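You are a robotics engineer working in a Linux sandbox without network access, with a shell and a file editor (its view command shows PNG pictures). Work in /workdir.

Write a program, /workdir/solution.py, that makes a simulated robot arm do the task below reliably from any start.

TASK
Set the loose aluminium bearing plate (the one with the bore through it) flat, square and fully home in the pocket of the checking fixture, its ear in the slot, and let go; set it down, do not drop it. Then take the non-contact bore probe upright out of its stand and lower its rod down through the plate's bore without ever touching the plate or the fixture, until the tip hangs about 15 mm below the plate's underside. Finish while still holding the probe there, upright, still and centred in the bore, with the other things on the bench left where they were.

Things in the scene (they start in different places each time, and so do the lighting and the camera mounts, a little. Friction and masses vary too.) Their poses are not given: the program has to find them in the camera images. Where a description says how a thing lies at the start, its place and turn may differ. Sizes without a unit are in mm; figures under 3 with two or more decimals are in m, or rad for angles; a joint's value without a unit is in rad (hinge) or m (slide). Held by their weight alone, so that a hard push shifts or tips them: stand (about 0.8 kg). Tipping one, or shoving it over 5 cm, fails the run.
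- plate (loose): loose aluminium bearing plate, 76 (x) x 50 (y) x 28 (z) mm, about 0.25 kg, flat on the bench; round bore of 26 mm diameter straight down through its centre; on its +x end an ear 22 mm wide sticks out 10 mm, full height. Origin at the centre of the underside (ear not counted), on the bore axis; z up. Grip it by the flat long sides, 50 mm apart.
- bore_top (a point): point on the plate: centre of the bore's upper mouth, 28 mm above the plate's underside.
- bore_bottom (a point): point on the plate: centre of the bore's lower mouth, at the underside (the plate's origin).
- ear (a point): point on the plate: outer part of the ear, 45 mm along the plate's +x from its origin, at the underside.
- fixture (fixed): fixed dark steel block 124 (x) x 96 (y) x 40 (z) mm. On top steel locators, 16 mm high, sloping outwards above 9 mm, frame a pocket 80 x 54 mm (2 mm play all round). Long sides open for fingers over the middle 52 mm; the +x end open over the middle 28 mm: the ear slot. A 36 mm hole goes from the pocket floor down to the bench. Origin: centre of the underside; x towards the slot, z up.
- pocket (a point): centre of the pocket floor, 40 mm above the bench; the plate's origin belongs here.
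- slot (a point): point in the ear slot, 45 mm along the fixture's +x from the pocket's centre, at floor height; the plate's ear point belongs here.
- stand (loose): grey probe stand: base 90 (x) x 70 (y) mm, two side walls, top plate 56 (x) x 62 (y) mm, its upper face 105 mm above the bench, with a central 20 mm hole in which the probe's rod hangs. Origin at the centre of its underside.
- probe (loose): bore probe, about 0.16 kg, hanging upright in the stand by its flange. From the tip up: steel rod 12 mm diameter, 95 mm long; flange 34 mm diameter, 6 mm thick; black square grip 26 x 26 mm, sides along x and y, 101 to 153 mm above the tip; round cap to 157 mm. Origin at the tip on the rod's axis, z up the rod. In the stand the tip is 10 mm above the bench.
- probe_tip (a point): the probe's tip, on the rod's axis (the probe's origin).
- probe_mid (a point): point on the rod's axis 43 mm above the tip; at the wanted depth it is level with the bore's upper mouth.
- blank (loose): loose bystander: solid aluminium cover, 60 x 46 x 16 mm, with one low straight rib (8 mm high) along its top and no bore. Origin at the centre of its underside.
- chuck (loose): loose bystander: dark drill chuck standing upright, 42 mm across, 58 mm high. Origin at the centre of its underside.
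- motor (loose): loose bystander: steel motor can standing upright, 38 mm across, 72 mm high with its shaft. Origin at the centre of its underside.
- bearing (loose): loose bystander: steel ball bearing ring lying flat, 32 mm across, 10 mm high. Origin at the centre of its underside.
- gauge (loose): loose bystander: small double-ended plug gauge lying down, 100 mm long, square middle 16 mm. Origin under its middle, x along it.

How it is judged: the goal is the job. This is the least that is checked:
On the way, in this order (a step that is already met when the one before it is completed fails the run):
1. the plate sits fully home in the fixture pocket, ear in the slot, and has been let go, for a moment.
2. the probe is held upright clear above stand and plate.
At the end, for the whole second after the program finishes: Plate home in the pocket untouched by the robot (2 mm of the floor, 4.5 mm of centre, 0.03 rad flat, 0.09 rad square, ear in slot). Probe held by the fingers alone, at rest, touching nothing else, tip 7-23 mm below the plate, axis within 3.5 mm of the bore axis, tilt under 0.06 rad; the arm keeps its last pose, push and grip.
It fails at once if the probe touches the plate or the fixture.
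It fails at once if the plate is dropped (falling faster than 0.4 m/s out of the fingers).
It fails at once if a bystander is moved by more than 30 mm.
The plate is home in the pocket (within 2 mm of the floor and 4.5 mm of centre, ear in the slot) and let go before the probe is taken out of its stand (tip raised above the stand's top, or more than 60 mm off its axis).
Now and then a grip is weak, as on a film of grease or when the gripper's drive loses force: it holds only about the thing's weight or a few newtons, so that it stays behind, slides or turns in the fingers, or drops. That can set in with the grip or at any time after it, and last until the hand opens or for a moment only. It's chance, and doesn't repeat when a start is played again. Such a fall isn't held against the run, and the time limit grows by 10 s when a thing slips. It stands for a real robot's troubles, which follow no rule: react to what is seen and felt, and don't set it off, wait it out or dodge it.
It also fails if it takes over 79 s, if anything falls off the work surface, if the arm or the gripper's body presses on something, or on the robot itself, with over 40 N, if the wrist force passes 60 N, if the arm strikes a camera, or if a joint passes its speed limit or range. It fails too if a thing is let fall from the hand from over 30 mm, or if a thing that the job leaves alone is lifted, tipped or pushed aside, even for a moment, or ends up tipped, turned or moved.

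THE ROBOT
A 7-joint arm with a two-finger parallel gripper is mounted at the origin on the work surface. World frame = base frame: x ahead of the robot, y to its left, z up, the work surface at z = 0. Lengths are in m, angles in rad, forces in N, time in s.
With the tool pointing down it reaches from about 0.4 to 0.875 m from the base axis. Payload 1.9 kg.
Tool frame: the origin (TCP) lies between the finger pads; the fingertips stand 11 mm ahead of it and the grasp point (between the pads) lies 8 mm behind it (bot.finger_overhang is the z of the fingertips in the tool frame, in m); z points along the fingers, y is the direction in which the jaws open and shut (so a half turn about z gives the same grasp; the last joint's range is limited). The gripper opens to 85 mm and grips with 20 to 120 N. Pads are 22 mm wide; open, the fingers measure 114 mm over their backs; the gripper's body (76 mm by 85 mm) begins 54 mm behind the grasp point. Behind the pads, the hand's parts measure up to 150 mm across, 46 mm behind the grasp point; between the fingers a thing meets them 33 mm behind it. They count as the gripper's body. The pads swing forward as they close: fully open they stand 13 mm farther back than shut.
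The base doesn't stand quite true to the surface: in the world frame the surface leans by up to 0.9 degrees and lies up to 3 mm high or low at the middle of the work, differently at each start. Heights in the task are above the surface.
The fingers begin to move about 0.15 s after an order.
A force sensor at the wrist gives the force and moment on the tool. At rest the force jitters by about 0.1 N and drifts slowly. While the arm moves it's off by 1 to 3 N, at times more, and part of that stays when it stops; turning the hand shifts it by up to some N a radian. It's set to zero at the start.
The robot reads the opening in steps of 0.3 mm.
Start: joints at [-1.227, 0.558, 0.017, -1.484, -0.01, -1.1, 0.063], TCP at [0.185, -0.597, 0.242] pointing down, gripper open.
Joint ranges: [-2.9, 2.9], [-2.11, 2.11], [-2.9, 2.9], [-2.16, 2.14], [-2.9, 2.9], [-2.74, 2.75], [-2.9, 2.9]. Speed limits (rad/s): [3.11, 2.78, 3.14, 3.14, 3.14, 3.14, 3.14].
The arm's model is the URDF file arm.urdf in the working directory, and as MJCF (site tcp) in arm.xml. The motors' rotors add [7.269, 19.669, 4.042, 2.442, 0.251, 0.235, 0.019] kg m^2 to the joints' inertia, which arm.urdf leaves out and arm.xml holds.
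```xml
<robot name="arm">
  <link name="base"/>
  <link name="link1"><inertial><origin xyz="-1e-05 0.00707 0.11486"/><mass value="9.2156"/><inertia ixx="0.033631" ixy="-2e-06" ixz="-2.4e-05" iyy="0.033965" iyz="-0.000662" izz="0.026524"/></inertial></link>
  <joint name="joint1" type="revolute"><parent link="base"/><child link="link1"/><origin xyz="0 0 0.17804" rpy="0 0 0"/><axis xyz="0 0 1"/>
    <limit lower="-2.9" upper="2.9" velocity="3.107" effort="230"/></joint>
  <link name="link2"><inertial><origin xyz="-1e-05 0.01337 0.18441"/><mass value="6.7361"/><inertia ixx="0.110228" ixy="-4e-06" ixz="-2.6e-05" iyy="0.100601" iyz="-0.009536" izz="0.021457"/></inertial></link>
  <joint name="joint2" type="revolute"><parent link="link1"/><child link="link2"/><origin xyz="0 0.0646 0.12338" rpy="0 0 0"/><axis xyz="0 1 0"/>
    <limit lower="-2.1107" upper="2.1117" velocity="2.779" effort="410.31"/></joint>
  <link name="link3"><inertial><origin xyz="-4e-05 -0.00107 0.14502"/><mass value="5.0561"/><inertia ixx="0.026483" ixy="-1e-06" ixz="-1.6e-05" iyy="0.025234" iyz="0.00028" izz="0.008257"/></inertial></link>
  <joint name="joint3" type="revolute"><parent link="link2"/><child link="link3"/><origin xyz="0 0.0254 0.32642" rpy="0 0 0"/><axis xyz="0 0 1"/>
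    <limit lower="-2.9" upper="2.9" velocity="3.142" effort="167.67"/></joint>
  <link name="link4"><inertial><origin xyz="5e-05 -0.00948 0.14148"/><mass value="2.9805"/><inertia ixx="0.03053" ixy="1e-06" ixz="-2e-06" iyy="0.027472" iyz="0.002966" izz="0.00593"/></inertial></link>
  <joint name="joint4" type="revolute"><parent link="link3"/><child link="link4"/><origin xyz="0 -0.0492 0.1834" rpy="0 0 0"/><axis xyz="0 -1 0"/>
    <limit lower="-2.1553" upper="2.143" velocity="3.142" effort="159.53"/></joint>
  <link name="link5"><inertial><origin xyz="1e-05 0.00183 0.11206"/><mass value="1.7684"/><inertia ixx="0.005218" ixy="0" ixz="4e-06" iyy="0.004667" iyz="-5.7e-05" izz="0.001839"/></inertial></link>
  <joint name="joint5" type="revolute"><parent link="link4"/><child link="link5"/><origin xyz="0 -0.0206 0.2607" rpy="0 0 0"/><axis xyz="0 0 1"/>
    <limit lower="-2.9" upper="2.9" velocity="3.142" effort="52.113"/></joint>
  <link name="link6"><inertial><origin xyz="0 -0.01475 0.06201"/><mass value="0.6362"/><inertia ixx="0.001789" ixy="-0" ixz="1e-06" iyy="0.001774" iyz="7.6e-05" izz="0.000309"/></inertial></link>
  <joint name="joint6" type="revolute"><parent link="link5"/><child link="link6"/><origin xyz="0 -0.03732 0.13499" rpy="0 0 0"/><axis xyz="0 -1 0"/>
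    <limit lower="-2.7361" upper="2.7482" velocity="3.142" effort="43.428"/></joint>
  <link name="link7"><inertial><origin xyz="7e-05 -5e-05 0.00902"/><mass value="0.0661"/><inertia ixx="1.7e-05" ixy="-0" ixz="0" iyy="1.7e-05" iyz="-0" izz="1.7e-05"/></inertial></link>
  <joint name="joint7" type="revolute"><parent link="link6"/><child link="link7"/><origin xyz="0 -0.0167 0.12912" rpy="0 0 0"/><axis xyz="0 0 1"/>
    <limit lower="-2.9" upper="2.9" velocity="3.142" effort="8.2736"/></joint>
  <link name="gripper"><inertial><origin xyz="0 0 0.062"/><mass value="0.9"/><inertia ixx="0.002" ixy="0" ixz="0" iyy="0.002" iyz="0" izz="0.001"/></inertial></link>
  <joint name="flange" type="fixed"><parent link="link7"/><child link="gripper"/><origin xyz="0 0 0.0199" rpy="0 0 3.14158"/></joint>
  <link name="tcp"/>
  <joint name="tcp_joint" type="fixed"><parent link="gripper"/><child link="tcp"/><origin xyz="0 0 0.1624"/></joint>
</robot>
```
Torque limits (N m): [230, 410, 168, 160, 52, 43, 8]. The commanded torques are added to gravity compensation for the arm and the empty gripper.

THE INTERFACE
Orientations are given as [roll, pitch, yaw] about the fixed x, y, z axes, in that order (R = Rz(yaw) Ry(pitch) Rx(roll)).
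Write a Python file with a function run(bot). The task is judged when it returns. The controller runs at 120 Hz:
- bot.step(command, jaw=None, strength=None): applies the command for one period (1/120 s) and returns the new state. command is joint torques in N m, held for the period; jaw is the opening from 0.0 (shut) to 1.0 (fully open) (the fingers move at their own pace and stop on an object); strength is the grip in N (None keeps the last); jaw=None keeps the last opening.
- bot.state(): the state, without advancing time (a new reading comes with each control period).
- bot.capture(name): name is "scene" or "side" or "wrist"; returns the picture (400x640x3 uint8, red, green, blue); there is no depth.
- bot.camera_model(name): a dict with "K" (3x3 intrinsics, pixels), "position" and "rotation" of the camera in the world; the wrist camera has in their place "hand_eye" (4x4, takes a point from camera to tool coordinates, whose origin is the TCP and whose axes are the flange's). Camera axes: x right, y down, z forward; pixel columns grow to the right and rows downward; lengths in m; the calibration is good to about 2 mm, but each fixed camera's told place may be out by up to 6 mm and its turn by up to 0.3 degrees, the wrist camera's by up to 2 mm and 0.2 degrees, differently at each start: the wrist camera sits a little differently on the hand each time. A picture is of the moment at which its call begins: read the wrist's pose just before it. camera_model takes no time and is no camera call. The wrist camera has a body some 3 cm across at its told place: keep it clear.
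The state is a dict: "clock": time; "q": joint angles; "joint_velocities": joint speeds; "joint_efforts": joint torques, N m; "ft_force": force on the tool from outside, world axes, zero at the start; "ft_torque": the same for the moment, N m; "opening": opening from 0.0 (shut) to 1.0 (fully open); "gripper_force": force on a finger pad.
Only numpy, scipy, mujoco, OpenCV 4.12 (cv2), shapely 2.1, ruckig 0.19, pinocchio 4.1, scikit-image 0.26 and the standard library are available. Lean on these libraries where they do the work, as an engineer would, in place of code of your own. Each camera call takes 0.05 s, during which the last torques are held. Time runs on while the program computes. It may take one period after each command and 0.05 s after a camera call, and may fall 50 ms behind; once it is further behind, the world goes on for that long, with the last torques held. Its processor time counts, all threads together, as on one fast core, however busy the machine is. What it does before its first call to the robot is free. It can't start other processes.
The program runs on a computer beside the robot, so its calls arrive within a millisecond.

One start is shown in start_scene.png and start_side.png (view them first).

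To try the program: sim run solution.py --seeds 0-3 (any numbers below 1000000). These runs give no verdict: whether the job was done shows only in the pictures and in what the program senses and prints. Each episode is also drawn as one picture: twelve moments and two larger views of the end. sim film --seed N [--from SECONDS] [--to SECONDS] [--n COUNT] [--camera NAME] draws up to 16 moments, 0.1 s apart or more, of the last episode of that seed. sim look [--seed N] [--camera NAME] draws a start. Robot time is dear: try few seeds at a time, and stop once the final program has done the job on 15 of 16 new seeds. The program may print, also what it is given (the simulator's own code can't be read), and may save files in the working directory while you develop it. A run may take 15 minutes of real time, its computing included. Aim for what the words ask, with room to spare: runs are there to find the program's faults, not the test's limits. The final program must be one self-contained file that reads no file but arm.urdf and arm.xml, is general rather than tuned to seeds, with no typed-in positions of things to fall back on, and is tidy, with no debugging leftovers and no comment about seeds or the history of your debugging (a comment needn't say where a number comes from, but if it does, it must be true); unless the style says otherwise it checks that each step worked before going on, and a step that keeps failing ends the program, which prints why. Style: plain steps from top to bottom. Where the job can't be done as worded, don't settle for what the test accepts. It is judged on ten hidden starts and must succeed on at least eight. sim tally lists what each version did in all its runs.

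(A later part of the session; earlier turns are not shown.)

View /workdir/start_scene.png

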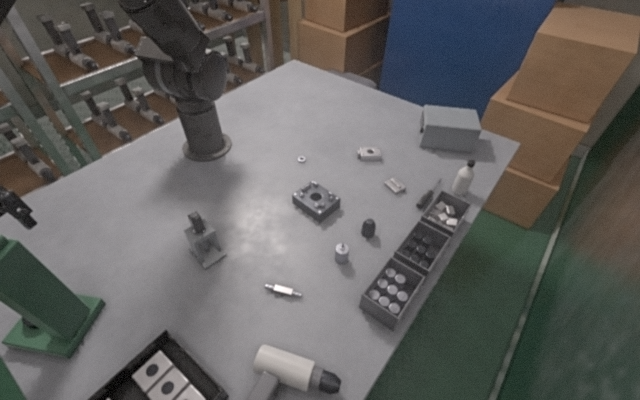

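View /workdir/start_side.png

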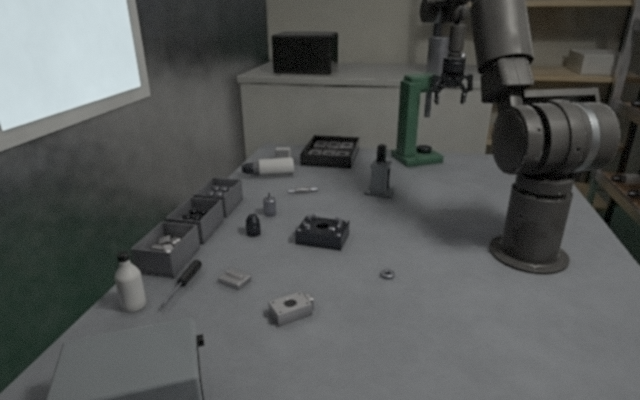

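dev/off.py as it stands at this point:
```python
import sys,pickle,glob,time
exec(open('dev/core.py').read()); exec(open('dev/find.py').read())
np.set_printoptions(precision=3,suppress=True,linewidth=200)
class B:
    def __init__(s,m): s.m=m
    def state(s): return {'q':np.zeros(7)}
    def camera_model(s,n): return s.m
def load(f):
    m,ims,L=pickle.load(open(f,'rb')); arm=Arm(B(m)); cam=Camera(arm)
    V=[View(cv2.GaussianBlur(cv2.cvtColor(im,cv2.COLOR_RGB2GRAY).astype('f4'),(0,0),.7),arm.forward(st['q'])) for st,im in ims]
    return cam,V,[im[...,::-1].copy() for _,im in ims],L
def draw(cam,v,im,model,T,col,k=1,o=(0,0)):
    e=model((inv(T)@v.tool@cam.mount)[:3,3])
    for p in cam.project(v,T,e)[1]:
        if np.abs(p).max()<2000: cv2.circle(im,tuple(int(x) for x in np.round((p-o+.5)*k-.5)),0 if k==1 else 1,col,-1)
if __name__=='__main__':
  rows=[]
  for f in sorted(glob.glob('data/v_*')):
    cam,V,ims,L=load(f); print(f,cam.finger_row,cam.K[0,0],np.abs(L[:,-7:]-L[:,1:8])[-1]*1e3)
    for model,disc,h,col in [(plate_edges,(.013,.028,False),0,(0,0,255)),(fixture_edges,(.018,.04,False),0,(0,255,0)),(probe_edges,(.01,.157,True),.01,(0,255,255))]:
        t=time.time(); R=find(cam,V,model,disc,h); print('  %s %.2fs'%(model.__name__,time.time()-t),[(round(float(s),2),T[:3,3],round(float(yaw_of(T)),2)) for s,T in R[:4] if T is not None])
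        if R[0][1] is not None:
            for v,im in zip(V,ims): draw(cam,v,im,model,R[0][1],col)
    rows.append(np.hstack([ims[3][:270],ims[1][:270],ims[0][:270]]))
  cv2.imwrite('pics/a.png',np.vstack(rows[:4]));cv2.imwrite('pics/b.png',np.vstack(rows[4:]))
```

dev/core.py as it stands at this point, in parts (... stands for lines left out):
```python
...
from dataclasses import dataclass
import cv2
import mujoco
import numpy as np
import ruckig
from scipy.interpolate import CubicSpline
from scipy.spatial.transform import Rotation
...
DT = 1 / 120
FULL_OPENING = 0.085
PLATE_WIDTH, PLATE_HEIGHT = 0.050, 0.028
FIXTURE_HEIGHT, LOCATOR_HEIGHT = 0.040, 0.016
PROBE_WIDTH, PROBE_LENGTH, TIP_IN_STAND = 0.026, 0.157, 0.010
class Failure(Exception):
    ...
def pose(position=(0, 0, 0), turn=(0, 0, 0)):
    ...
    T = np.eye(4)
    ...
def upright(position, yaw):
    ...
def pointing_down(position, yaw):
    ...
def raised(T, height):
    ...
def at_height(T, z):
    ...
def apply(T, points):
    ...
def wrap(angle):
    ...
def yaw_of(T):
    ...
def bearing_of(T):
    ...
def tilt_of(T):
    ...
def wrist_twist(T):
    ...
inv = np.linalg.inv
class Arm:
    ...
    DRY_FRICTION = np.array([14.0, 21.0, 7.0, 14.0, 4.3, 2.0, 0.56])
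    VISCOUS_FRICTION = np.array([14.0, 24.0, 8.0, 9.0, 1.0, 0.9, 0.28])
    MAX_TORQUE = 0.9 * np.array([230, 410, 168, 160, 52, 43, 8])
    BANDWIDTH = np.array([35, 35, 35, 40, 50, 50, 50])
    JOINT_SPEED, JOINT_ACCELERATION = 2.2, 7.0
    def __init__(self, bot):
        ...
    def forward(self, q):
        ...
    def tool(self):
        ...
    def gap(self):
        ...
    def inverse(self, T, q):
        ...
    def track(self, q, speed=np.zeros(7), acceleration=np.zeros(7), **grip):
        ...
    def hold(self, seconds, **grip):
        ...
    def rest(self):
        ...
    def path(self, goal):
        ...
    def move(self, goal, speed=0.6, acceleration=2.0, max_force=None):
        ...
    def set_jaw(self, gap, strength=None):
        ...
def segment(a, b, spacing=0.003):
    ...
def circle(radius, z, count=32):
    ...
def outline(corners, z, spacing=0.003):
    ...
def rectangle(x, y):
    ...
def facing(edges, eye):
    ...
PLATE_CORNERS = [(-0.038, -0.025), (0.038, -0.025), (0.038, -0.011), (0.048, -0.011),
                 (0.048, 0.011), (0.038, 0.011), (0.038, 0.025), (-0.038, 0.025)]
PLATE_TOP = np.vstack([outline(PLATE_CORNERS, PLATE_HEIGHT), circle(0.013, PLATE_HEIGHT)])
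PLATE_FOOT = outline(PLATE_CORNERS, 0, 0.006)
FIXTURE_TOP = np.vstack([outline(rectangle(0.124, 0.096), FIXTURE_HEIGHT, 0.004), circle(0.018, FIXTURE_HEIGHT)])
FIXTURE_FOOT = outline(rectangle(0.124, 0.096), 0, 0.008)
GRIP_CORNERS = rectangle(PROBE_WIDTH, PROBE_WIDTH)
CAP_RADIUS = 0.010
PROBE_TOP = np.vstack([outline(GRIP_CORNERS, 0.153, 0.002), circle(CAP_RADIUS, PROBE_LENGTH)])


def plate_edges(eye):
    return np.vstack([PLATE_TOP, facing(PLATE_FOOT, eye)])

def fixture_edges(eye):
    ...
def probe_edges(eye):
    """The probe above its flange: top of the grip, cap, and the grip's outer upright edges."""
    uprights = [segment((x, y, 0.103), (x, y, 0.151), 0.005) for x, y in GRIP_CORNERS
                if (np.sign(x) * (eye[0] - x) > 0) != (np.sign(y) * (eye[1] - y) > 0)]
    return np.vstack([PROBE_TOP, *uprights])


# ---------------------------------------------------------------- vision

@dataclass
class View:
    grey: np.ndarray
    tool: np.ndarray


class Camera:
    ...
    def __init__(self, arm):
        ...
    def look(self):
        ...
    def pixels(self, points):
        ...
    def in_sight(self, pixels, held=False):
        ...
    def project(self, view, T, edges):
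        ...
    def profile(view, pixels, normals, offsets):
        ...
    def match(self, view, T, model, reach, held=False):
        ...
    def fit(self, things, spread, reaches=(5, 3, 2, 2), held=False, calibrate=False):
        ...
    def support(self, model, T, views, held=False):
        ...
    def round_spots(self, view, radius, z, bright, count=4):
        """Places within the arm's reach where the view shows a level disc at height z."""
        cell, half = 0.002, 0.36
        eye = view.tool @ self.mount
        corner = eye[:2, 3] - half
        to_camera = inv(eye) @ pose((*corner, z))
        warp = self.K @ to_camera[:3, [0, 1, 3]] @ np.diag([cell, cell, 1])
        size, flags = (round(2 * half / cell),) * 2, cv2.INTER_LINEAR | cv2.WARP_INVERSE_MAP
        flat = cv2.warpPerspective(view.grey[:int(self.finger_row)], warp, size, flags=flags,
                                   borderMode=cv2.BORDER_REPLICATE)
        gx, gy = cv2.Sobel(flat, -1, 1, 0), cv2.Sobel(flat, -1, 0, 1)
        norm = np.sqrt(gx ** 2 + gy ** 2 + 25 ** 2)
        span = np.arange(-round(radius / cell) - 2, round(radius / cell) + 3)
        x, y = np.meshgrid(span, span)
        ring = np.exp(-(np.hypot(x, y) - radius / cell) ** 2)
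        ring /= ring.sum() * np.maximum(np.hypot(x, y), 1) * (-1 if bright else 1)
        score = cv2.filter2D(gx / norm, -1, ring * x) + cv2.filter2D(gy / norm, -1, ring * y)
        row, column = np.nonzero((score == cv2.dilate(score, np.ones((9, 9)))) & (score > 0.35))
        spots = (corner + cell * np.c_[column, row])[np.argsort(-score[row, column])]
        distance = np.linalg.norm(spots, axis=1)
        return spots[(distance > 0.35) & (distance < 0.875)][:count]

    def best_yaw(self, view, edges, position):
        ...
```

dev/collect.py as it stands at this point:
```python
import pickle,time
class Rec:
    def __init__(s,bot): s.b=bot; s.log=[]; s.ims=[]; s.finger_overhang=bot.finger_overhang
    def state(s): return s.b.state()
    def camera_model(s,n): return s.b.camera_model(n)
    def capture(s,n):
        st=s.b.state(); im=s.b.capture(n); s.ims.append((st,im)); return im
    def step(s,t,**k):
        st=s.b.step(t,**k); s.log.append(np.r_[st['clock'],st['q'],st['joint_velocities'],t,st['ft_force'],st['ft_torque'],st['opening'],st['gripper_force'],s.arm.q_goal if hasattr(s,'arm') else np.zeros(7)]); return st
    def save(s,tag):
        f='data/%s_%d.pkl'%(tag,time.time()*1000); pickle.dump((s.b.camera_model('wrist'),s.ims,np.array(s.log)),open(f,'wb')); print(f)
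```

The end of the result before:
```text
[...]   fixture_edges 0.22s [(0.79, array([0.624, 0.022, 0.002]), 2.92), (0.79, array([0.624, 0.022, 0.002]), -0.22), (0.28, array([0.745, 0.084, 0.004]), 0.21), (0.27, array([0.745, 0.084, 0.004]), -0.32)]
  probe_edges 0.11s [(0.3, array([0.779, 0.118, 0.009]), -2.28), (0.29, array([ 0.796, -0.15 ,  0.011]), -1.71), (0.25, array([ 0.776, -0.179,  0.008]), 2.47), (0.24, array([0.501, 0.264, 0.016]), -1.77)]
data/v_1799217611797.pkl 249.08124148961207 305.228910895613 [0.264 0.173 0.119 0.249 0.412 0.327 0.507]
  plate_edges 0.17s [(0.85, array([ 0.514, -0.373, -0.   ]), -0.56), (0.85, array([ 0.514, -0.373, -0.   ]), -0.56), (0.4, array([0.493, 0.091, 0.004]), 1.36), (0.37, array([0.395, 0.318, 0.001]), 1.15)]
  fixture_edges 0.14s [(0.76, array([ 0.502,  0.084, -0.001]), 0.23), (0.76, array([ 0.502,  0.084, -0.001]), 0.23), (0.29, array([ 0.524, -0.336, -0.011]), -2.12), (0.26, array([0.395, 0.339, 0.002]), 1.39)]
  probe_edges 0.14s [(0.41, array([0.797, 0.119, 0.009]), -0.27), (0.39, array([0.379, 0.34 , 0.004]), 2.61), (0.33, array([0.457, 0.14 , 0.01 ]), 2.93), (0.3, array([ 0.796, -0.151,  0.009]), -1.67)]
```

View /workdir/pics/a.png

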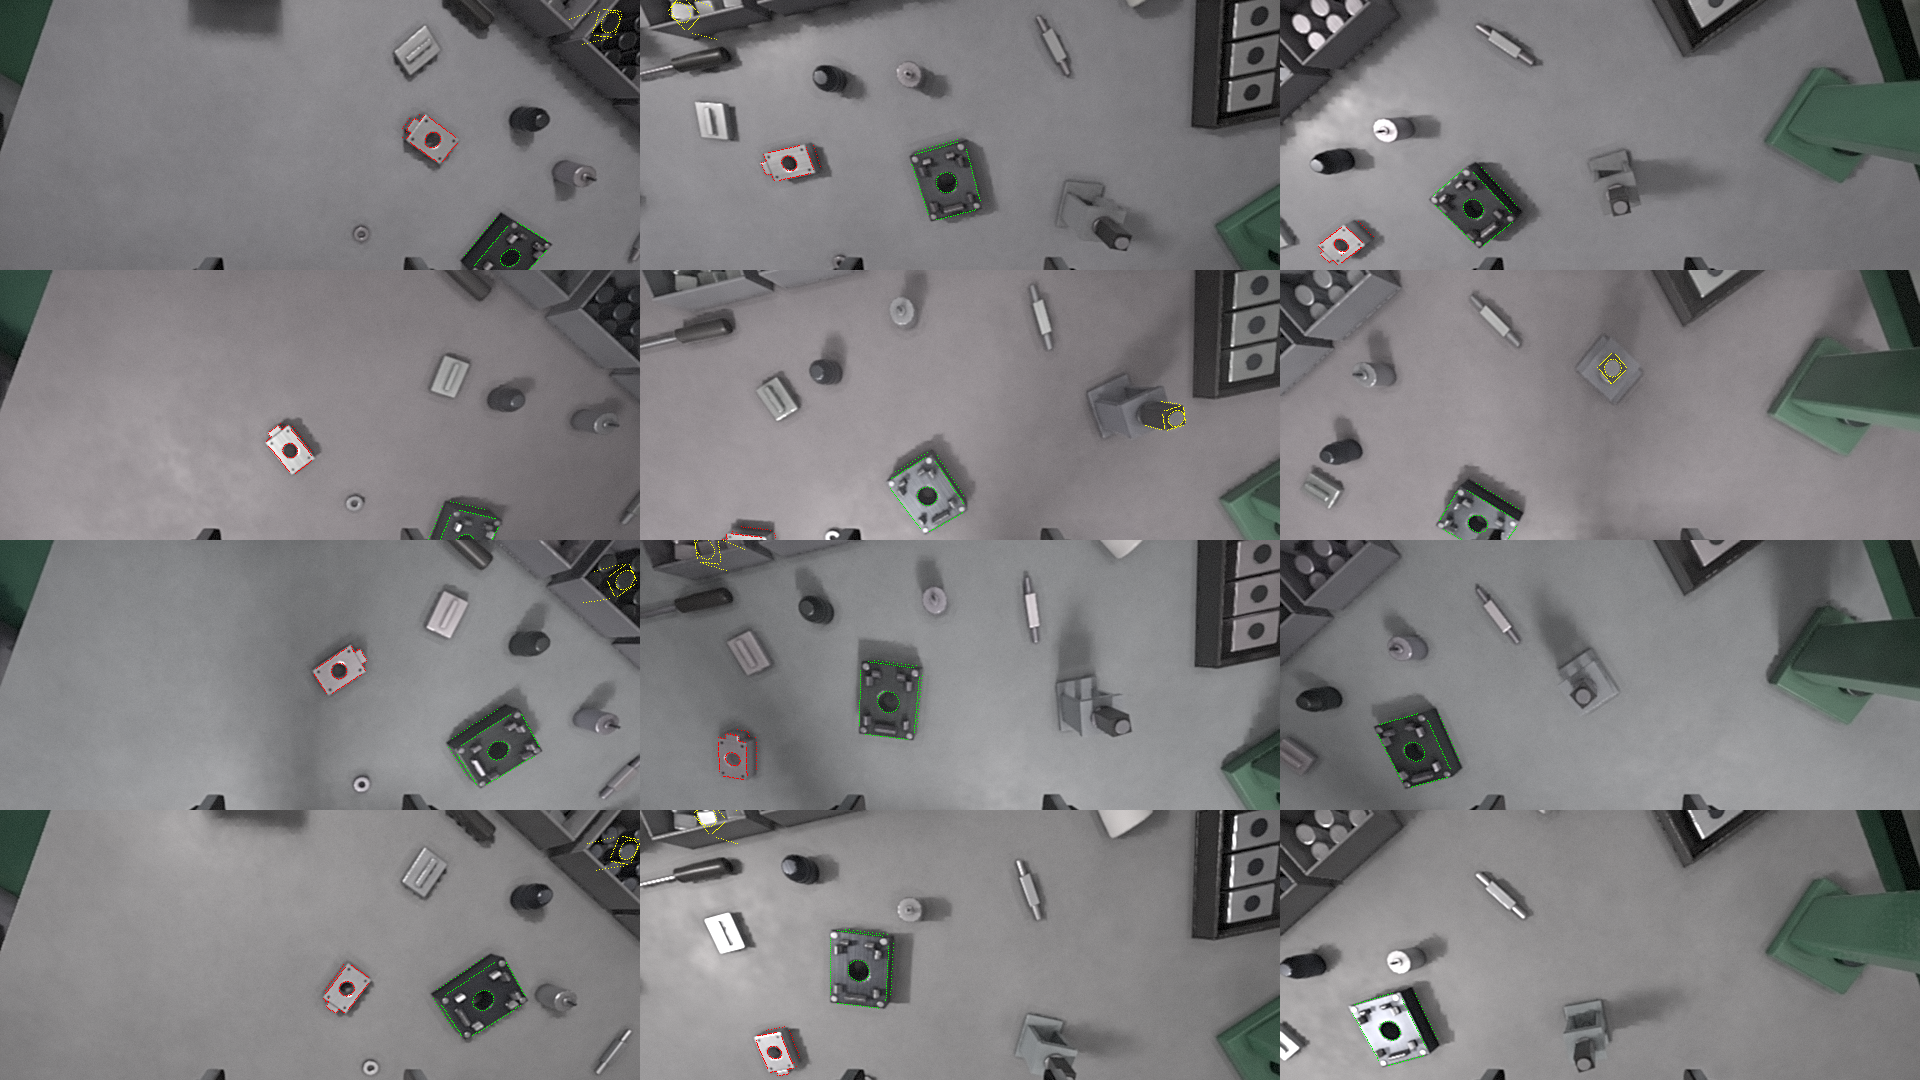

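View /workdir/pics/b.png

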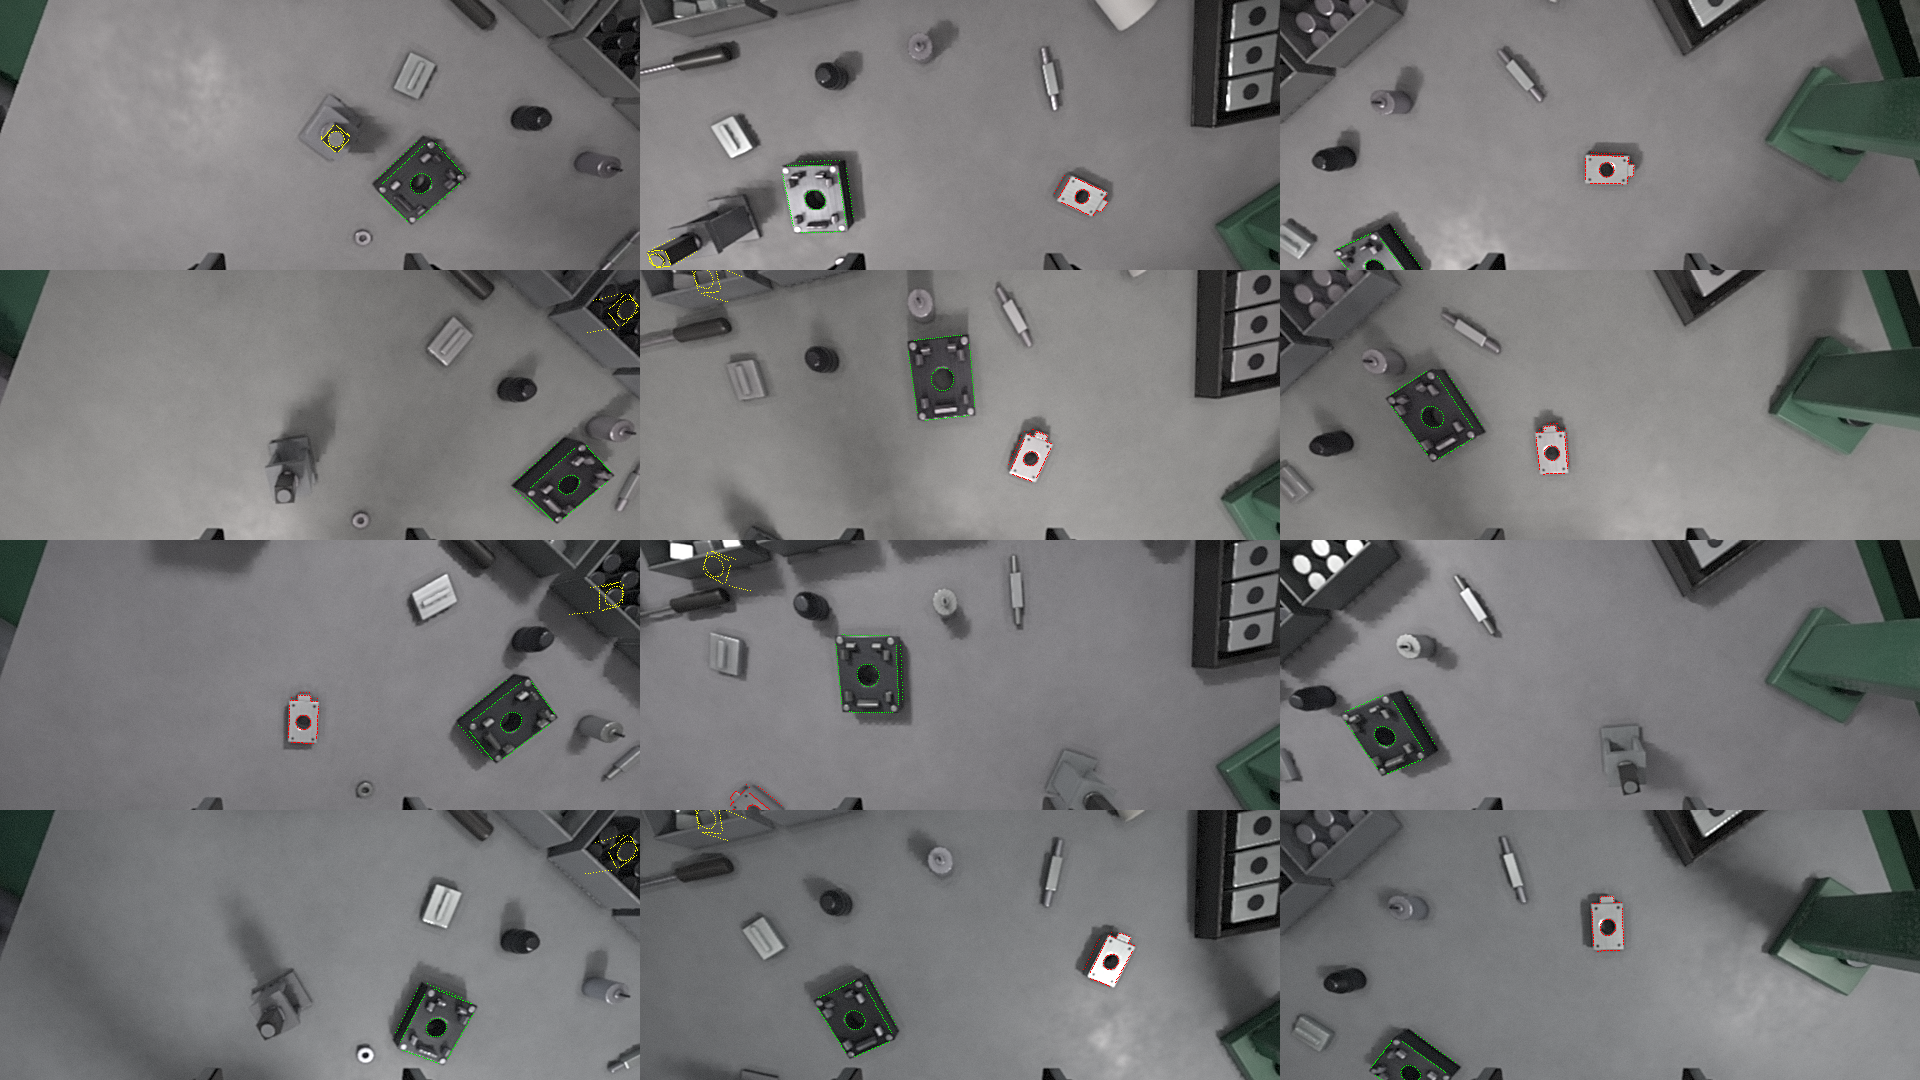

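```bash
cd /workdir; cat > dev/o2.py <<'E'
exec(open('dev/off.py').read().split("if __name__")[0])
px=[(0,340,203),(0,332,98),(0,302,155),(0,303,253),(3,335,137),(3,285,225),(0,352,245),(3,268,218)]
o=[]
for f,(i,u,v) in zip(sorted(glob.glob('data/v_*')),px):
    cam,V,ims,L=load(f); C=V[i].tool@cam.mount; r=C[:3,:3]@inv(cam.K)@[u,v,1]; p=C[:3,3]+r*(.167-C[2,3])/r[2]
    sp=cam.round_spots(V[i],.01,.167,True,50); d=np.linalg.norm(sp-p[:2],axis=1); print(p,len(sp),d.argmin() if len(d) else 0,d.min() if len(d) else 0)
    o.append(cv2.resize(ims[i][v-35:v+35,u-35:u+35],(350,350),interpolation=cv2.INTER_CUBIC))
cv2.imwrite('pics/a.png',np.vstack([np.hstack(o[:4]),np.hstack(o[4:])]))
E
python dev/o2.py
```

View /workdir/pics/a.png

```text
[ 0.421 -0.326  0.167] 50 18 0.0049022441205484515
[ 0.537 -0.39   0.167] 50 3 0.0005738773707214969
[ 0.501 -0.321  0.167] 50 15 0.0023510722001786723
[ 0.388 -0.243  0.167] 50 7 0.026052853112299462
[0.523 0.329 0.167] 50 1 0.0029316601155000067
[0.389 0.317 0.167] 48 0 0.0014856429391953588
[ 0.36  -0.306  0.167] 50 24 0.006188782966487089
[0.384 0.341 0.167] 50 1 0.002504803557387876
```

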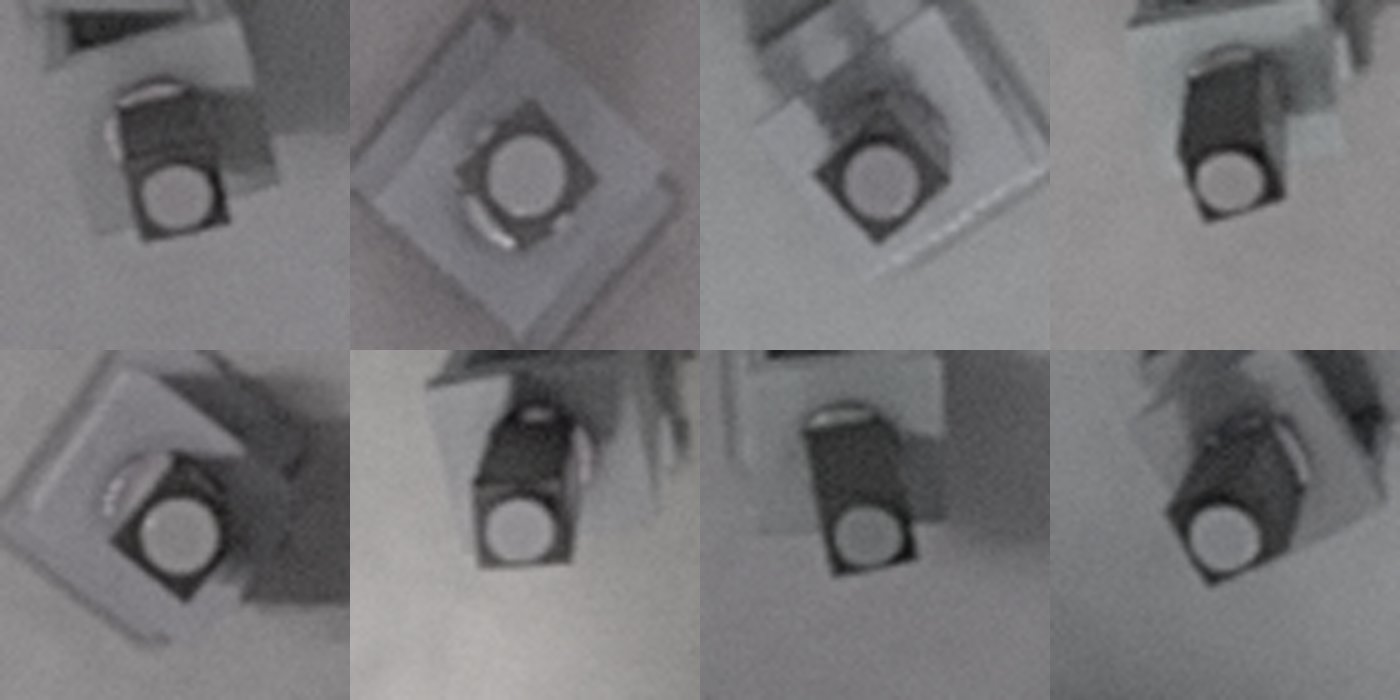

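```bash
cd /workdir; sed -i 's/cell, half = 0.002, 0.36/cell, half = radius \/ 7, 0.34/; s/ring = np.exp(-(np.hypot(x, y) - radius \/ cell) \*\* 2)/ring = np.exp(-2 * (np.hypot(x, y) - radius \/ cell) ** 2)/; s/CAP_RADIUS = 0.010/CAP_RADIUS = 0.0092/; s/count=4):/count=6):/' dev/core.py; sed -i 's/(.01,.157,True)/(.0092,.157,True)/' dev/off.py; sed -i 's/,.01,.167/,.0092,.167/' dev/o2.py; sed -i 's/ON_BENCH=.*/ON_BENCH=[.02,.02,.008,.003,.003,.3]/' dev/find.py; python dev/o2.py; python dev/off.py | cut -c1-200
```

```text
[ 0.421 -0.326  0.167] 50 3 0.005521243101532061
[ 0.537 -0.39   0.167] 50 0 0.000513350163616116
[ 0.501 -0.321  0.167] 50 0 0.0010118740618982524
[ 0.388 -0.243  0.167] 50 9 0.026491779484586874
[0.523 0.329 0.167] 50 0 0.002314593484770329
[0.389 0.317 0.167] 50 0 0.001727509414791917
[ 0.36  -0.306  0.167] 50 5 0.004562922903243316
[0.384 0.341 0.167] 50 0 0.002333401898537101
data/v_1799217603086.pkl 249.08007294361005 305.228910895613 [0.232 0.175 0.02  0.253 0.407 0.323 0.512]
  plate_edges 0.24s [(0.91, array([ 0.605,  0.175, -0.002]), 1.58), (0.91, array([ 0.605,  0.175, -0.002]), 1.58), (0.5, array([ 0.557, -0.108,  0.002]), 1.65), (0.44, array([ 0.689,  0.284, -0.004]),
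  fixture_edges 0.21s [(0.82, array([ 0.519, -0.087, -0.004]), 0.07), (0.82, array([ 0.519, -0.087, -0.004]), 0.07), (0.26, array([ 0.399, -0.318, -0.004]), -1.0), (0.26, array([ 0.558, -0.059,  0.001
  probe_edges 0.24s [(0.75, array([ 0.414, -0.322,  0.003]), 1.19), (0.36, array([ 0.798, -0.148,  0.009]), 1.7), (0.32, array([ 0.778, -0.147,  0.008]), 0.78), (0.28, array([0.435, 0.223, 0.003]), 2.
data/v_1799217603507.pkl 249.07977065162552 305.228910895613 [0.203 0.18  0.095 0.231 0.405 0.349 0.529]
  plate_edges 0.19s [(0.78, array([ 0.408,  0.337, -0.001]), 1.24), (0.78, array([ 0.408,  0.337, -0.001]), 1.24), (0.41, array([0.472, 0.003, 0.005]), -1.3), (0.4, array([ 0.476, -0.008, -0.002]), -1
  fixture_edges 0.20s [(0.78, array([ 0.447, -0.036, -0.002]), 0.36), (0.78, array([ 0.447, -0.036, -0.001]), -2.79), (0.32, array([ 0.49 , -0.046,  0.006]), 1.95), (0.27, array([ 0.448,  0.33 , -0.01
  probe_edges 0.24s [(0.84, array([ 0.537, -0.391,  0.008]), -3.0), (0.84, array([ 0.537, -0.391,  0.008]), -3.0), (0.31, array([0.432, 0.233, 0.007]), -1.49), (0.29, array([0.678, 0.092, 0.009]), -1.
data/v_1799217603522.pkl 249.07949345800492 305.228910895613 [0.247 0.169 0.061 0.258 0.396 0.33  0.538]
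  plate_edges 0.21s [(0.8, array([ 0.526,  0.315, -0.002]), -0.39), (0.8, array([ 0.526,  0.315, -0.002]), -0.39), (0.39, array([0.62 , 0.018, 0.003]), -1.83), (0.33, array([ 0.502, -0.319,  0.   ]), 
  fixture_edges 0.24s [(0.76, array([ 0.574,  0.002, -0.001]), 2.81), (0.76, array([ 0.574,  0.002, -0.001]), 2.81), (0.44, array([ 0.532,  0.017, -0.001]), -0.34), (0.37, array([ 0.486, -0.303,  0.00
  probe_edges 0.24s [(0.8, array([ 0.5  , -0.322,  0.01 ]), 0.17), (0.8, array([ 0.5  , -0.322,  0.01 ]), -1.4), (0.27, array([0.448, 0.141, 0.002]), -1.88), (0.24, array([0.717, 0.093, 0.013]), -0.83
data/v_1799217603529.pkl 249.0806046024443 305.228910895613 [0.262 0.173 0.125 0.258 0.39  0.328 0.5  ]
  plate_edges 0.19s [(0.86, array([0.467, 0.256, 0.   ]), 3.13), (0.86, array([0.467, 0.256, 0.   ]), 3.13), (0.43, array([0.63 , 0.063, 0.001]), -1.65), (0.42, array([ 0.393, -0.255,  0.003]), 0.05)]
  fixture_edges 0.23s [(0.74, array([ 0.586,  0.051, -0.001]), -0.32), (0.74, array([ 0.586,  0.051, -0.001]), -0.32), (0.29, array([ 0.404, -0.242, -0.012]), 0.35), (0.26, array([ 0.406, -0.248,  0.0
  probe_edges 0.27s [(0.49, array([0.798, 0.118, 0.009]), 0.38), (0.32, array([ 0.795, -0.152,  0.01 ]), -3.14), (0.27, array([0.734, 0.106, 0.006]), 2.88), (0.22, array([ 0.599, -0.095,  0.011]), -1.
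data/v_1799217610579.pkl 249.0803648363936 305.228910895613 [0.236 0.196 0.03  0.257 0.424 0.332 0.524]
  plate_edges 0.19s [(0.9, array([ 0.44 , -0.322, -0.009]), -2.2), (0.9, array([ 0.44 , -0.322, -0.009]), -2.2), (0.39, array([ 0.56 ,  0.117, -0.002]), 1.14), (0.35, array([0.525, 0.157, 0.003]), 0.9
  fixture_edges 0.24s [(0.72, array([ 0.534,  0.147, -0.002]), 2.97), (0.72, array([ 0.534,  0.147, -0.002]), -0.17), (0.4, array([0.562, 0.116, 0.005]), -1.76), (0.33, array([ 0.511,  0.313, -0.003])
  probe_edges 0.28s [(0.71, array([0.521, 0.327, 0.01 ]), -1.65), (0.71, array([0.522, 0.327, 0.01 ]), -1.65), (0.31, array([ 0.459,  0.147, -0.   ]), 1.58), (0.29, array([0.432, 0.219, 0.007]), -0.55
data/v_1799217611396.pkl 249.07992254313996 305.228910895613 [0.246 0.193 0.007 0.235 0.412 0.35  0.507]
  plate_edges 0.24s [(0.83, array([ 0.477, -0.23 ,  0.002]), -0.55), (0.83, array([ 0.477, -0.23 ,  0.002]), -0.55), (0.41, array([0.368, 0.315, 0.   ]), -0.93), (0.38, array([ 0.394,  0.344, -0.001])
  fixture_edges 0.20s [(0.81, array([ 0.64 , -0.106,  0.001]), 3.05), (0.81, array([ 0.64 , -0.106,  0.001]), -0.1), (0.45, array([ 0.594, -0.102,  0.001]), 3.04), (0.34, array([ 0.366,  0.319, -0.003
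  probe_edges 0.27s [(0.43, array([0.385, 0.318, 0.005]), 0.63), (0.29, array([ 0.796, -0.15 ,  0.009]), -1.67), (0.26, array([0.693, 0.092, 0.015]), -0.78), (0.25, array([ 0.508, -0.193,  0.014]), 0.
data/v_1799217611522.pkl 249.08051410767564 305.228910895613 [0.24  0.178 0.137 0.24  0.402 0.338 0.517]
  plate_edges 0.19s [(0.89, array([0.419, 0.316, 0.003]), 0.55), (0.89, array([0.419, 0.316, 0.003]), 0.55), (0.41, array([ 0.375, -0.296,  0.004]), 2.52), (0.35, array([0.622, 0.032, 0.001]), -2.92)]
  fixture_edges 0.21s [(0.79, array([0.624, 0.022, 0.002]), -0.22), (0.79, array([0.624, 0.022, 0.002]), 2.92), (0.27, array([0.662, 0.051, 0.003]), 0.81), (0.24, array([0.747, 0.083, 0.001]), 0.17)]
  probe_edges 0.24s [(0.44, array([0.798, 0.149, 0.012]), 2.85), (0.32, array([ 0.797, -0.149,  0.009]), 1.74), (0.29, array([0.67 , 0.275, 0.007]), -1.88), (0.29, array([ 0.78 , -0.145,  0.004]), 1.1
data/v_1799217611797.pkl 249.08124148961207 305.228910895613 [0.264 0.173 0.119 0.249 0.412 0.327 0.507]
  plate_edges 0.20s [(0.85, array([ 0.514, -0.373, -0.   ]), -0.56), (0.85, array([ 0.514, -0.373, -0.   ]), -0.56), (0.4, array([0.493, 0.091, 0.005]), 1.36), (0.37, array([0.497, 0.072, 0.   ]), -0.
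  fixture_edges 0.21s [(0.76, array([ 0.502,  0.084, -0.001]), -2.91), (0.76, array([ 0.502,  0.084, -0.001]), 0.23), (0.27, array([ 0.525, -0.335, -0.01 ]), 0.98), (0.26, array([ 0.464,  0.142, -0.00
  probe_edges 0.24s [(0.41, array([0.379, 0.34 , 0.004]), 2.61), (0.24, array([0.685, 0.078, 0.016]), -1.47), (0.23, array([0.671, 0.119, 0.011]), 2.44), (0.23, array([ 0.658, -0.173,  0.006]), 3.11)]
```

```bash
cd /workdir; python - <<'E'
s=open('dev/core.py').read()
s=s.replace('''# ---------------------------------------------------------------- vision
''','''def rod_edges(eye):
    """The near half of the flange, and the sides and end of the rod where the flange hides neither."""
    towards = eye[:2] / max(np.linalg.norm(eye[:2]), 1e-9)
    side = 0.006 * np.array([-towards[1], towards[0]])
    rims = np.vstack([circle(0.017, 0.095, 48), circle(0.006, 0.0, 24)])
    rims = rims[rims[:, :2] @ towards > 0.4 * np.linalg.norm(rims[:, :2], axis=1)]
    return np.vstack([rims, segment((*side, 0), (*side, 0.06), 0.002), segment((*-side, 0), (*-side, 0.06), 0.002)])


def whole_probe_edges(eye):
    return np.vstack([probe_edges(eye), rod_edges(eye)])


# ---------------------------------------------------------------- vision
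''')
open('dev/core.py','w').write(s)
E
cat > dev/steps.py <<'E'


# ---------------------------------------------------------------- finding things

@dataclass
class Thing:
    """What the search needs: the edge model, and a level disc on top to look for first."""
    name: str
    model: callable
    disc_radius: float
    disc_height: float
    disc_is_bright: bool


PLATE = Thing("plate", plate_edges, 0.013, PLATE_HEIGHT, False)
FIXTURE = Thing("fixture", fixture_edges, 0.018, FIXTURE_HEIGHT, False)
PROBE = Thing("probe", probe_edges, CAP_RADIUS, PROBE_LENGTH, True)

HALF_TURN = upright((0, 0, 0), np.pi)
STANDING = [0.02, 0.02, 0.008, 0.003, 0.003, 0.3]
LEANING = [0.02, 0.02, 0.02, 0.2, 0.2, 0.3]
MIN_SUPPORT = 0.5
LOOK_HEIGHT = 0.21


def find(camera, thing, views, heights, spread=STANDING):
    """The best-supported pose of a thing whose origin is near one of the heights, or None."""
    top, guesses = thing.model(np.array([0, 0, 1e3])), []
    for view in views:
        for z in heights:
            for spot in camera.round_spots(view, thing.disc_radius, z + thing.disc_height, thing.disc_is_bright):
                score, yaw = camera.best_yaw(view, top, (*spot, z))
                guesses.append((score, upright((*spot, z), yaw)))
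    best, best_support, tried = None, MIN_SUPPORT, []
    for _, guess in sorted(guesses, key=lambda entry: -entry[0]):
        if len(tried) == 6 or sum(np.linalg.norm(guess[:3, 3] - place) < 0.02 for place in tried) > 1:
            continue
        tried.append(guess[:3, 3])
        T, = camera.fit([(thing.model, guess, views)], spread)
        shares = camera.support(thing.model, T, views)
        support = sum(shares) / max(len(shares), 1.4)
        if support > best_support:
            best, best_support = T, support
    print(thing.name, best_support, best[:3,3] if best is not None else None) #DBG
    return best


def survey(arm, camera):
    """Pictures from along an arc over the arm's reach."""
    views = []
    for bearing in sorted((-0.66, -0.22, 0.22, 0.66), key=lambda b: abs(b - bearing_of(arm.tool()))):
        arm.move(pointing_down((0.50 * np.cos(bearing), 0.50 * np.sin(bearing), 0.42), bearing), 0.8, 3.0)
        views.append(camera.look())
    return views


def look_down_on(arm, camera, T, twist, height=LOOK_HEIGHT):
    """A picture from straight above a thing, with the wrist turned by twist."""
    if arm.tool()[2, 3] < LOOK_HEIGHT - 0.01:
        arm.move(at_height(arm.tool(), LOOK_HEIGHT))
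    arm.move(pointing_down((*T[:2, 3], height), bearing_of(T) - twist) @ pose((-0.05, 0, 0)))
    return camera.look()


def with_slot_ahead(camera, fixture, views):
    """Turn the fixture's pose so that +x is the end with no locator across its middle."""
    middle = segment((0.045, -0.01, 0.048), (0.045, 0.01, 0.048), 0.002)
    clutter = np.zeros(2)
    for i, T in enumerate((fixture, fixture @ HALF_TURN)):
        for view in views:
            _, pixels, normals = camera.project(view, T, middle)
            clutter[i] += np.abs(camera.profile(view, pixels, normals, np.arange(-7.0, 8)).mean(axis=0)).sum()
    print('slot', clutter) #DBG
    return fixture if clutter[0] < clutter[1] else fixture @ HALF_TURN


def with_ear_ahead(camera, plate, views, spread):
    """Fit the plate both ways round and keep the better; returns the pose and its support."""
    fits = [camera.fit([(plate_edges, T, views)], spread)[0] for T in (plate, plate @ HALF_TURN)]
    supports = [np.mean(camera.support(plate_edges, T, views) or [0]) for T in fits]
    print('ear', supports) #DBG
    return fits[np.argmax(supports)], max(supports)


def in_hand(arm, camera, model, expected, width):
    """Pose of the held thing in the tool frame, or None if it is not found between the fingers."""
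    view = camera.look()
    if abs(arm.gap() - width) > 0.004:
        print('gap', arm.gap()) #DBG
        return None
    between_pads = [0.005, 0.001, 0.005, 0.01, 0.1, 0.01]
    T, = camera.fit([(model, view.tool @ expected, [view])], between_pads, (6, 4, 3, 2, 2), held=True)
    support = np.mean(camera.support(model, T, [view], held=True) or [0])
    D = inv(expected) @ inv(view.tool) @ T #DBG
    print('%.1f held'%arm.state['clock'], support, D[:3,3]*1e3, cv2.Rodrigues(D[:3,:3])[0].ravel(), arm.gap(), arm.state['gripper_force']) #DBG
    arm.bot.notes.append((len(arm.bot.ims)-1, model.__name__, T, camera.mount.copy(), view.tool @ expected)) #DBG
    return inv(view.tool) @ T if support > 0.35 else None


def has_slipped(held, expected):
    if held is None:
        return True
    change = inv(expected) @ held
    return np.linalg.norm(change[:3, 3]) > 0.006 or tilt_of(change) > 0.06


# ---------------------------------------------------------------- the job

GRIP_FORCE = 70
TOUCH_FORCE = 8


def run(bot):
    bot = Rec(bot); bot.notes=[]; np.set_printoptions(precision=3, suppress=True) #DBG
    arm = Arm(bot)
    bot.arm = arm #DBG
    try:
        job(arm, Camera(arm))
    except Failure as why:
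        print("Stopped:", why)
    finally: bot.save('r') #DBG


def job(arm, camera):
    start = arm.tool()
    arm.move(pointing_down((*(0.85 * start[:2, 3]), 0.42), yaw_of(start)), 0.8, 3.0)
    views = survey(arm, camera)
    plate, fixture, probe = find(camera, PLATE, views, [0]), find(camera, FIXTURE, views, [0]), find(camera, PROBE, views, [TIP_IN_STAND])
    close = [look_down_on(arm, camera, fixture, twist) for twist in (1.5, -1.5)]
    pv = [look_down_on(arm, camera, plate, -1.0)]
    plate, fixture, probe = camera.fit([(plate_edges, plate, views + pv), (fixture_edges, fixture, views + close), (probe_edges, probe, views)], STANDING, (3, 3, 2, 2), calibrate=True)
    D = inv(camera.told_mount) @ camera.mount; print('mount', D[:3,3]*1e3, cv2.Rodrigues(D[:3,:3])[0].ravel()*1e3)
    print(plate[:3,3]*1e3, fixture[:3,3]*1e3, probe[:3,3]*1e3, fixture[:3,2], camera.support(fixture_edges, fixture, close))
    fixture = with_slot_ahead(camera, fixture, close)
    plate, _ = with_ear_ahead(camera, plate, pv + views, STANDING)
    pocket = fixture @ pose((0, 0, FIXTURE_HEIGHT))
    grip = min((pointing_down((0.003, 0, 0.015), yaw) for yaw in (0, np.pi)), key=lambda G: max(abs(wrist_twist(T @ G)) for T in (plate, pocket)))
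    arm.hold(DT, jaw=0.072 / FULL_OPENING)
    arm.move(raised(plate @ grip, 0.08))
    print(arm.move(plate @ grip, 0.1, 0.6, 15))
    arm.set_jaw(0, GRIP_FORCE)
    held = in_hand(arm, camera, plate_edges, inv(grip), PLATE_WIDTH)
    arm.move(raised(plate @ grip, 0.015), 0.1, 0.5)
    held = in_hand(arm, camera, plate_edges, held, PLATE_WIDTH)
    arm.move(raised(plate @ grip, 0.09), 0.25, 1)
    arm.move(raised(pocket @ grip, 0.05), 0.4, 1)
    arm.move(raised(pocket @ inv(held), 0.022), 0.1, 1)
    held = in_hand(arm, camera, plate_edges, held, PLATE_WIDTH)
    print(arm.move(raised(pocket @ inv(held), 0.004), 0.03, 0.3, TOUCH_FORCE))
    print(arm.move(raised(pocket @ inv(held), -0.005), 0.008, 0.3, TOUCH_FORCE))
    print('touch', (inv(pocket) @ arm.tool() @ held)[:3,3]*1e3, arm.state['ft_force'])
    arm.set_jaw(0.066)
    arm.move(raised(arm.tool(), 0.03), 0.15, 1)
    seen = [look_down_on(arm, camera, fixture, np.clip(wrist_twist(arm.tool()), -2.5, 2.5))]
    plate, = camera.fit([(plate_edges, pocket, seen)], LEANING)
    D = inv(pocket) @ plate; print('home', D[:3,3]*1e3, cv2.Rodrigues(D[:3,:3])[0].ravel(), camera.support(plate_edges, plate, seen))
    plate, = camera.fit([(plate_edges, pocket, seen)], [.003,.003,.001,.003,.003,.05])
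    D = inv(pocket) @ plate; print('home', D[:3,3]*1e3, cv2.Rodrigues(D[:3,:3])[0].ravel(), camera.support(plate_edges, plate, seen))
    arm.move(at_height(arm.tool(), 0.25))
    seen = [look_down_on(arm, camera, probe, t, 0.25) for t in (0.8, -0.3)]
    old = probe
    probe, = camera.fit([(probe_edges, probe, seen + views)], STANDING)
    print('probe', (probe - old)[:3,3]*1e3, probe[:3,2], camera.support(probe_edges, probe, seen))
    arm.bot.notes += [(len(arm.bot.ims)-2+i, 'probe_edges', probe, camera.mount.copy(), old) for i in (0,1)] #DBG
    grip = min((pointing_down((0, 0, 0.127), k * np.pi / 2) for k in range(4)), key=lambda G: abs(wrist_twist(probe @ G)))
    probe = probe @ upright((0,0,0), yaw_of(grip)); grip = pointing_down((0, 0, 0.127), 0)
    arm.hold(DT, jaw=0.055 / FULL_OPENING)
    arm.move(raised(probe @ grip, 0.06))
    print(arm.move(probe @ grip, 0.1, 0.6, 12))
    arm.set_jaw(0, GRIP_FORCE)
    in_hand(arm, camera, probe_edges, inv(grip), PROBE_WIDTH)
    arm.move(raised(probe @ grip, 0.02), 0.1, 0.5)
    in_hand(arm, camera, probe_edges, inv(grip), PROBE_WIDTH)
    arm.move(raised(probe @ grip, 0.13), 0.2, 0.8)
    held = in_hand(arm, camera, whole_probe_edges, inv(grip), PROBE_WIDTH)
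    target = plate @ pose((0, 0, -0.015)); target = target @ upright((0,0,0), bearing_of(target) - yaw_of(target))
    arm.move(raised(target @ inv(held), 0.115), 0.4, 1)
    arm.move(raised(target @ inv(held), 0.06), 0.15, 1)
    held = in_hand(arm, camera, whole_probe_edges, held, PROBE_WIDTH)
    arm.move(raised(target @ inv(held), 0.055), 0.15, 1)
    print(arm.move(target @ inv(held), 0.06, 0.4))
    held = in_hand(arm, camera, probe_edges, held, PROBE_WIDTH)
    print('end', (inv(plate) @ arm.tool() @ held)[:3,3]*1e3)
E
sed -i 's/s.ims,np.array(s.log))/s.ims,np.array(s.log),getattr(s,"notes",[]))/' dev/collect.py
sed -i "s/m,ims,L=pickle.load(open(f,'rb'));/m,ims,L,*N=pickle.load(open(f,'rb')); load.notes=N[0] if N else [];/" dev/off.py
cat dev/core.py dev/collect.py dev/steps.py > dev/t3.py; sim run dev/t3.py --seeds 2-3
```

```text
seed 2: ran (30.19 s, 0.35 s of it while the program computed)
  peaks (forces smoothed over 0.04 s; joint_speed as a share of its limit): {'wrist_N': 54.96, 'joint_speed': 0.69}
  printed:
    plate 0.8254028248547458 [0.467 0.256 0.   ]
    fixture 0.7790846420263218 [ 0.587  0.051 -0.001]
    probe 0.8422979827671263 [ 0.384 -0.241  0.005]
    mount [-0.597 -0.618 -0.221] [-0.587 -0.586 -2.302]
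    [466.984 257.593   0.328] [586.917  52.046  -1.028] [ 384.979 -240.61     4.494] [-0.002 -0.005  1.   ] [np.float64(0.7875771270767211), np.float64(0.8110061718100124)]
    slot [ 32.797 267.783]
    ear [np.float64(0.8268381340777172), np.float64(0.7479010633643073)]
    False
    11.4 held 0.6621551140259535 [-0.12   0.139 -0.865] [ 0.003 -0.013  0.004] 0.04865901639344263 78.49662132561207
    12.0 held 0.6181963247071909 [ 0.006  0.064 -0.433] [ 0.004 -0.002  0.001] 0.04865901639344263 72.69901782274246
    15.1 held 0.735550205579282 [ 0.341 -0.127  0.765] [-0.002  0.005  0.   ] 0.04865901639344263 60.89226432144642
    False
    True
    touch [ 0.202 -0.163 -0.328] [-1.369 -0.779  6.003]
    home [ 3.069 -0.4    4.496] [-0.008 -0.107 -0.002] [np.float64(0.9417313972197959)]
    home [ 0.104 -0.103  0.753] [-0.    -0.    -0.002] [np.float64(0.8926361038861479)]
    probe [ 0.042  0.02  -0.328] [0. 0. 1.] [np.float64(0.7735479956545043), np.float64(0.7932092378797285)]
    False
    23.3 held 0.6566099683715418 [ 9.673 -0.249  2.67 ] [-0.001 -0.055 -0.003] 0.025198419203747078 70.2551257610321
    24.0 held 0.6426947548322679 [11.81  -0.14   3.371] [-0.001 -0.066 -0.   ] 0.025198419203747078 68.54199886322021
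    25.1 held 0.7003777484167361 [-1.57   0.223 -1.506] [ 0.002 -0.002 -0.006] 0.025198419203747078 68.54441285133362
    27.2 held 0.6492433242551028 [1.166 0.358 1.624] [ 0.005  0.002 -0.01 ] 0.025198419203747078 68.56482982635498
    False
    28.8 held 0.6859779817119946 [11.191  0.532  4.628] [-0.    -0.05   0.002] 0.025198419203747078 68.55967283248901
    end [ 10.09    5.175 -10.214]
    data/r_1799217811866.pkl
seed 3: ran (28.98 s, 0.46 s of it while the program computed)
  peaks (forces smoothed over 0.04 s; joint_speed as a share of its limit): {'wrist_N': 44.26, 'joint_speed': 0.68}
  printed:
    plate 0.866980181711787 [ 0.605  0.175 -0.002]
    fixture 0.8110542775381536 [ 0.518 -0.087 -0.004]
    probe 0.8382515141077886 [ 0.414 -0.322  0.002]
    mount [-0.727  0.903  0.38 ] [-0.248  2.007  1.126]
    [603.722 174.276  -2.019] [517.396 -86.919  -3.167] [ 412.897 -321.885    2.556] [-0.001 -0.003  1.   ] [np.float64(0.729977223224532), np.float64(0.7802193327943769)]
    slot [ 28.373 265.644]
    ear [np.float64(0.8800255663219833), np.float64(0.7951245680797836)]
    False
    11.1 held 0.6202474436371861 [ 0.179  0.202 -0.07 ] [ 0.002 -0.013  0.003] 0.048369379391100704 79.29887250065804
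    11.7 held 0.6214410212059978 [ 0.053  0.017 -0.731] [ 0.001 -0.006  0.003] 0.048369379391100704 73.5798467695713
    14.2 held 0.6996496491556861 [-0.007 -0.129  0.479] [-0.002  0.007 -0.002] 0.048369379391100704 73.51870782673359
    False
    True
    touch [ 0.093 -0.149 -0.401] [-1.457  0.191  7.718]
    home [ 4.322 -0.221  2.605] [-0.002 -0.162 -0.004] [np.float64(0.9028946026859608)]
    home [-0.18  -0.146  0.353] [ 0. -0.  0.] [np.float64(0.816512846654647)]
    probe [ 0.233 -0.003 -0.324] [-0.002  0.     1.   ] [np.float64(0.8397678019920654), np.float64(0.8230256689499529)]
    False
    22.4 held 0.5964502105620438 [10.017 -0.091  3.744] [-0.001 -0.052 -0.001] 0.025198419203747078 70.50319790840149
    23.1 held 0.6035993947614016 [ 7.85  -0.552  2.475] [-0.003 -0.044 -0.006] 0.025198419203747078 68.60237002372742
    24.1 held 0.6845676602800946 [-2.323  0.169 -0.801] [ 0.     0.007 -0.   ] 0.025198419203747078 68.60484838485718
    26.0 held 0.7282121702376296 [3.211 0.46  0.611] [ 0.004 -0.018 -0.   ] 0.025198419203747078 68.60997676849365
    False
    27.6 held 0.6503679534585192 [12.448 -0.023  5.534] [ 0.    -0.054  0.002] 0.025198419203747078 68.63526463508606
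    end [12.252 -2.861 -9.311]
    data/r_1799217809640.pkl
seed 2 drawn, picture: /workdir/pics/film_12_2.png
seed 3 drawn, picture: /workdir/pics/film_12_3.png
2 run
```

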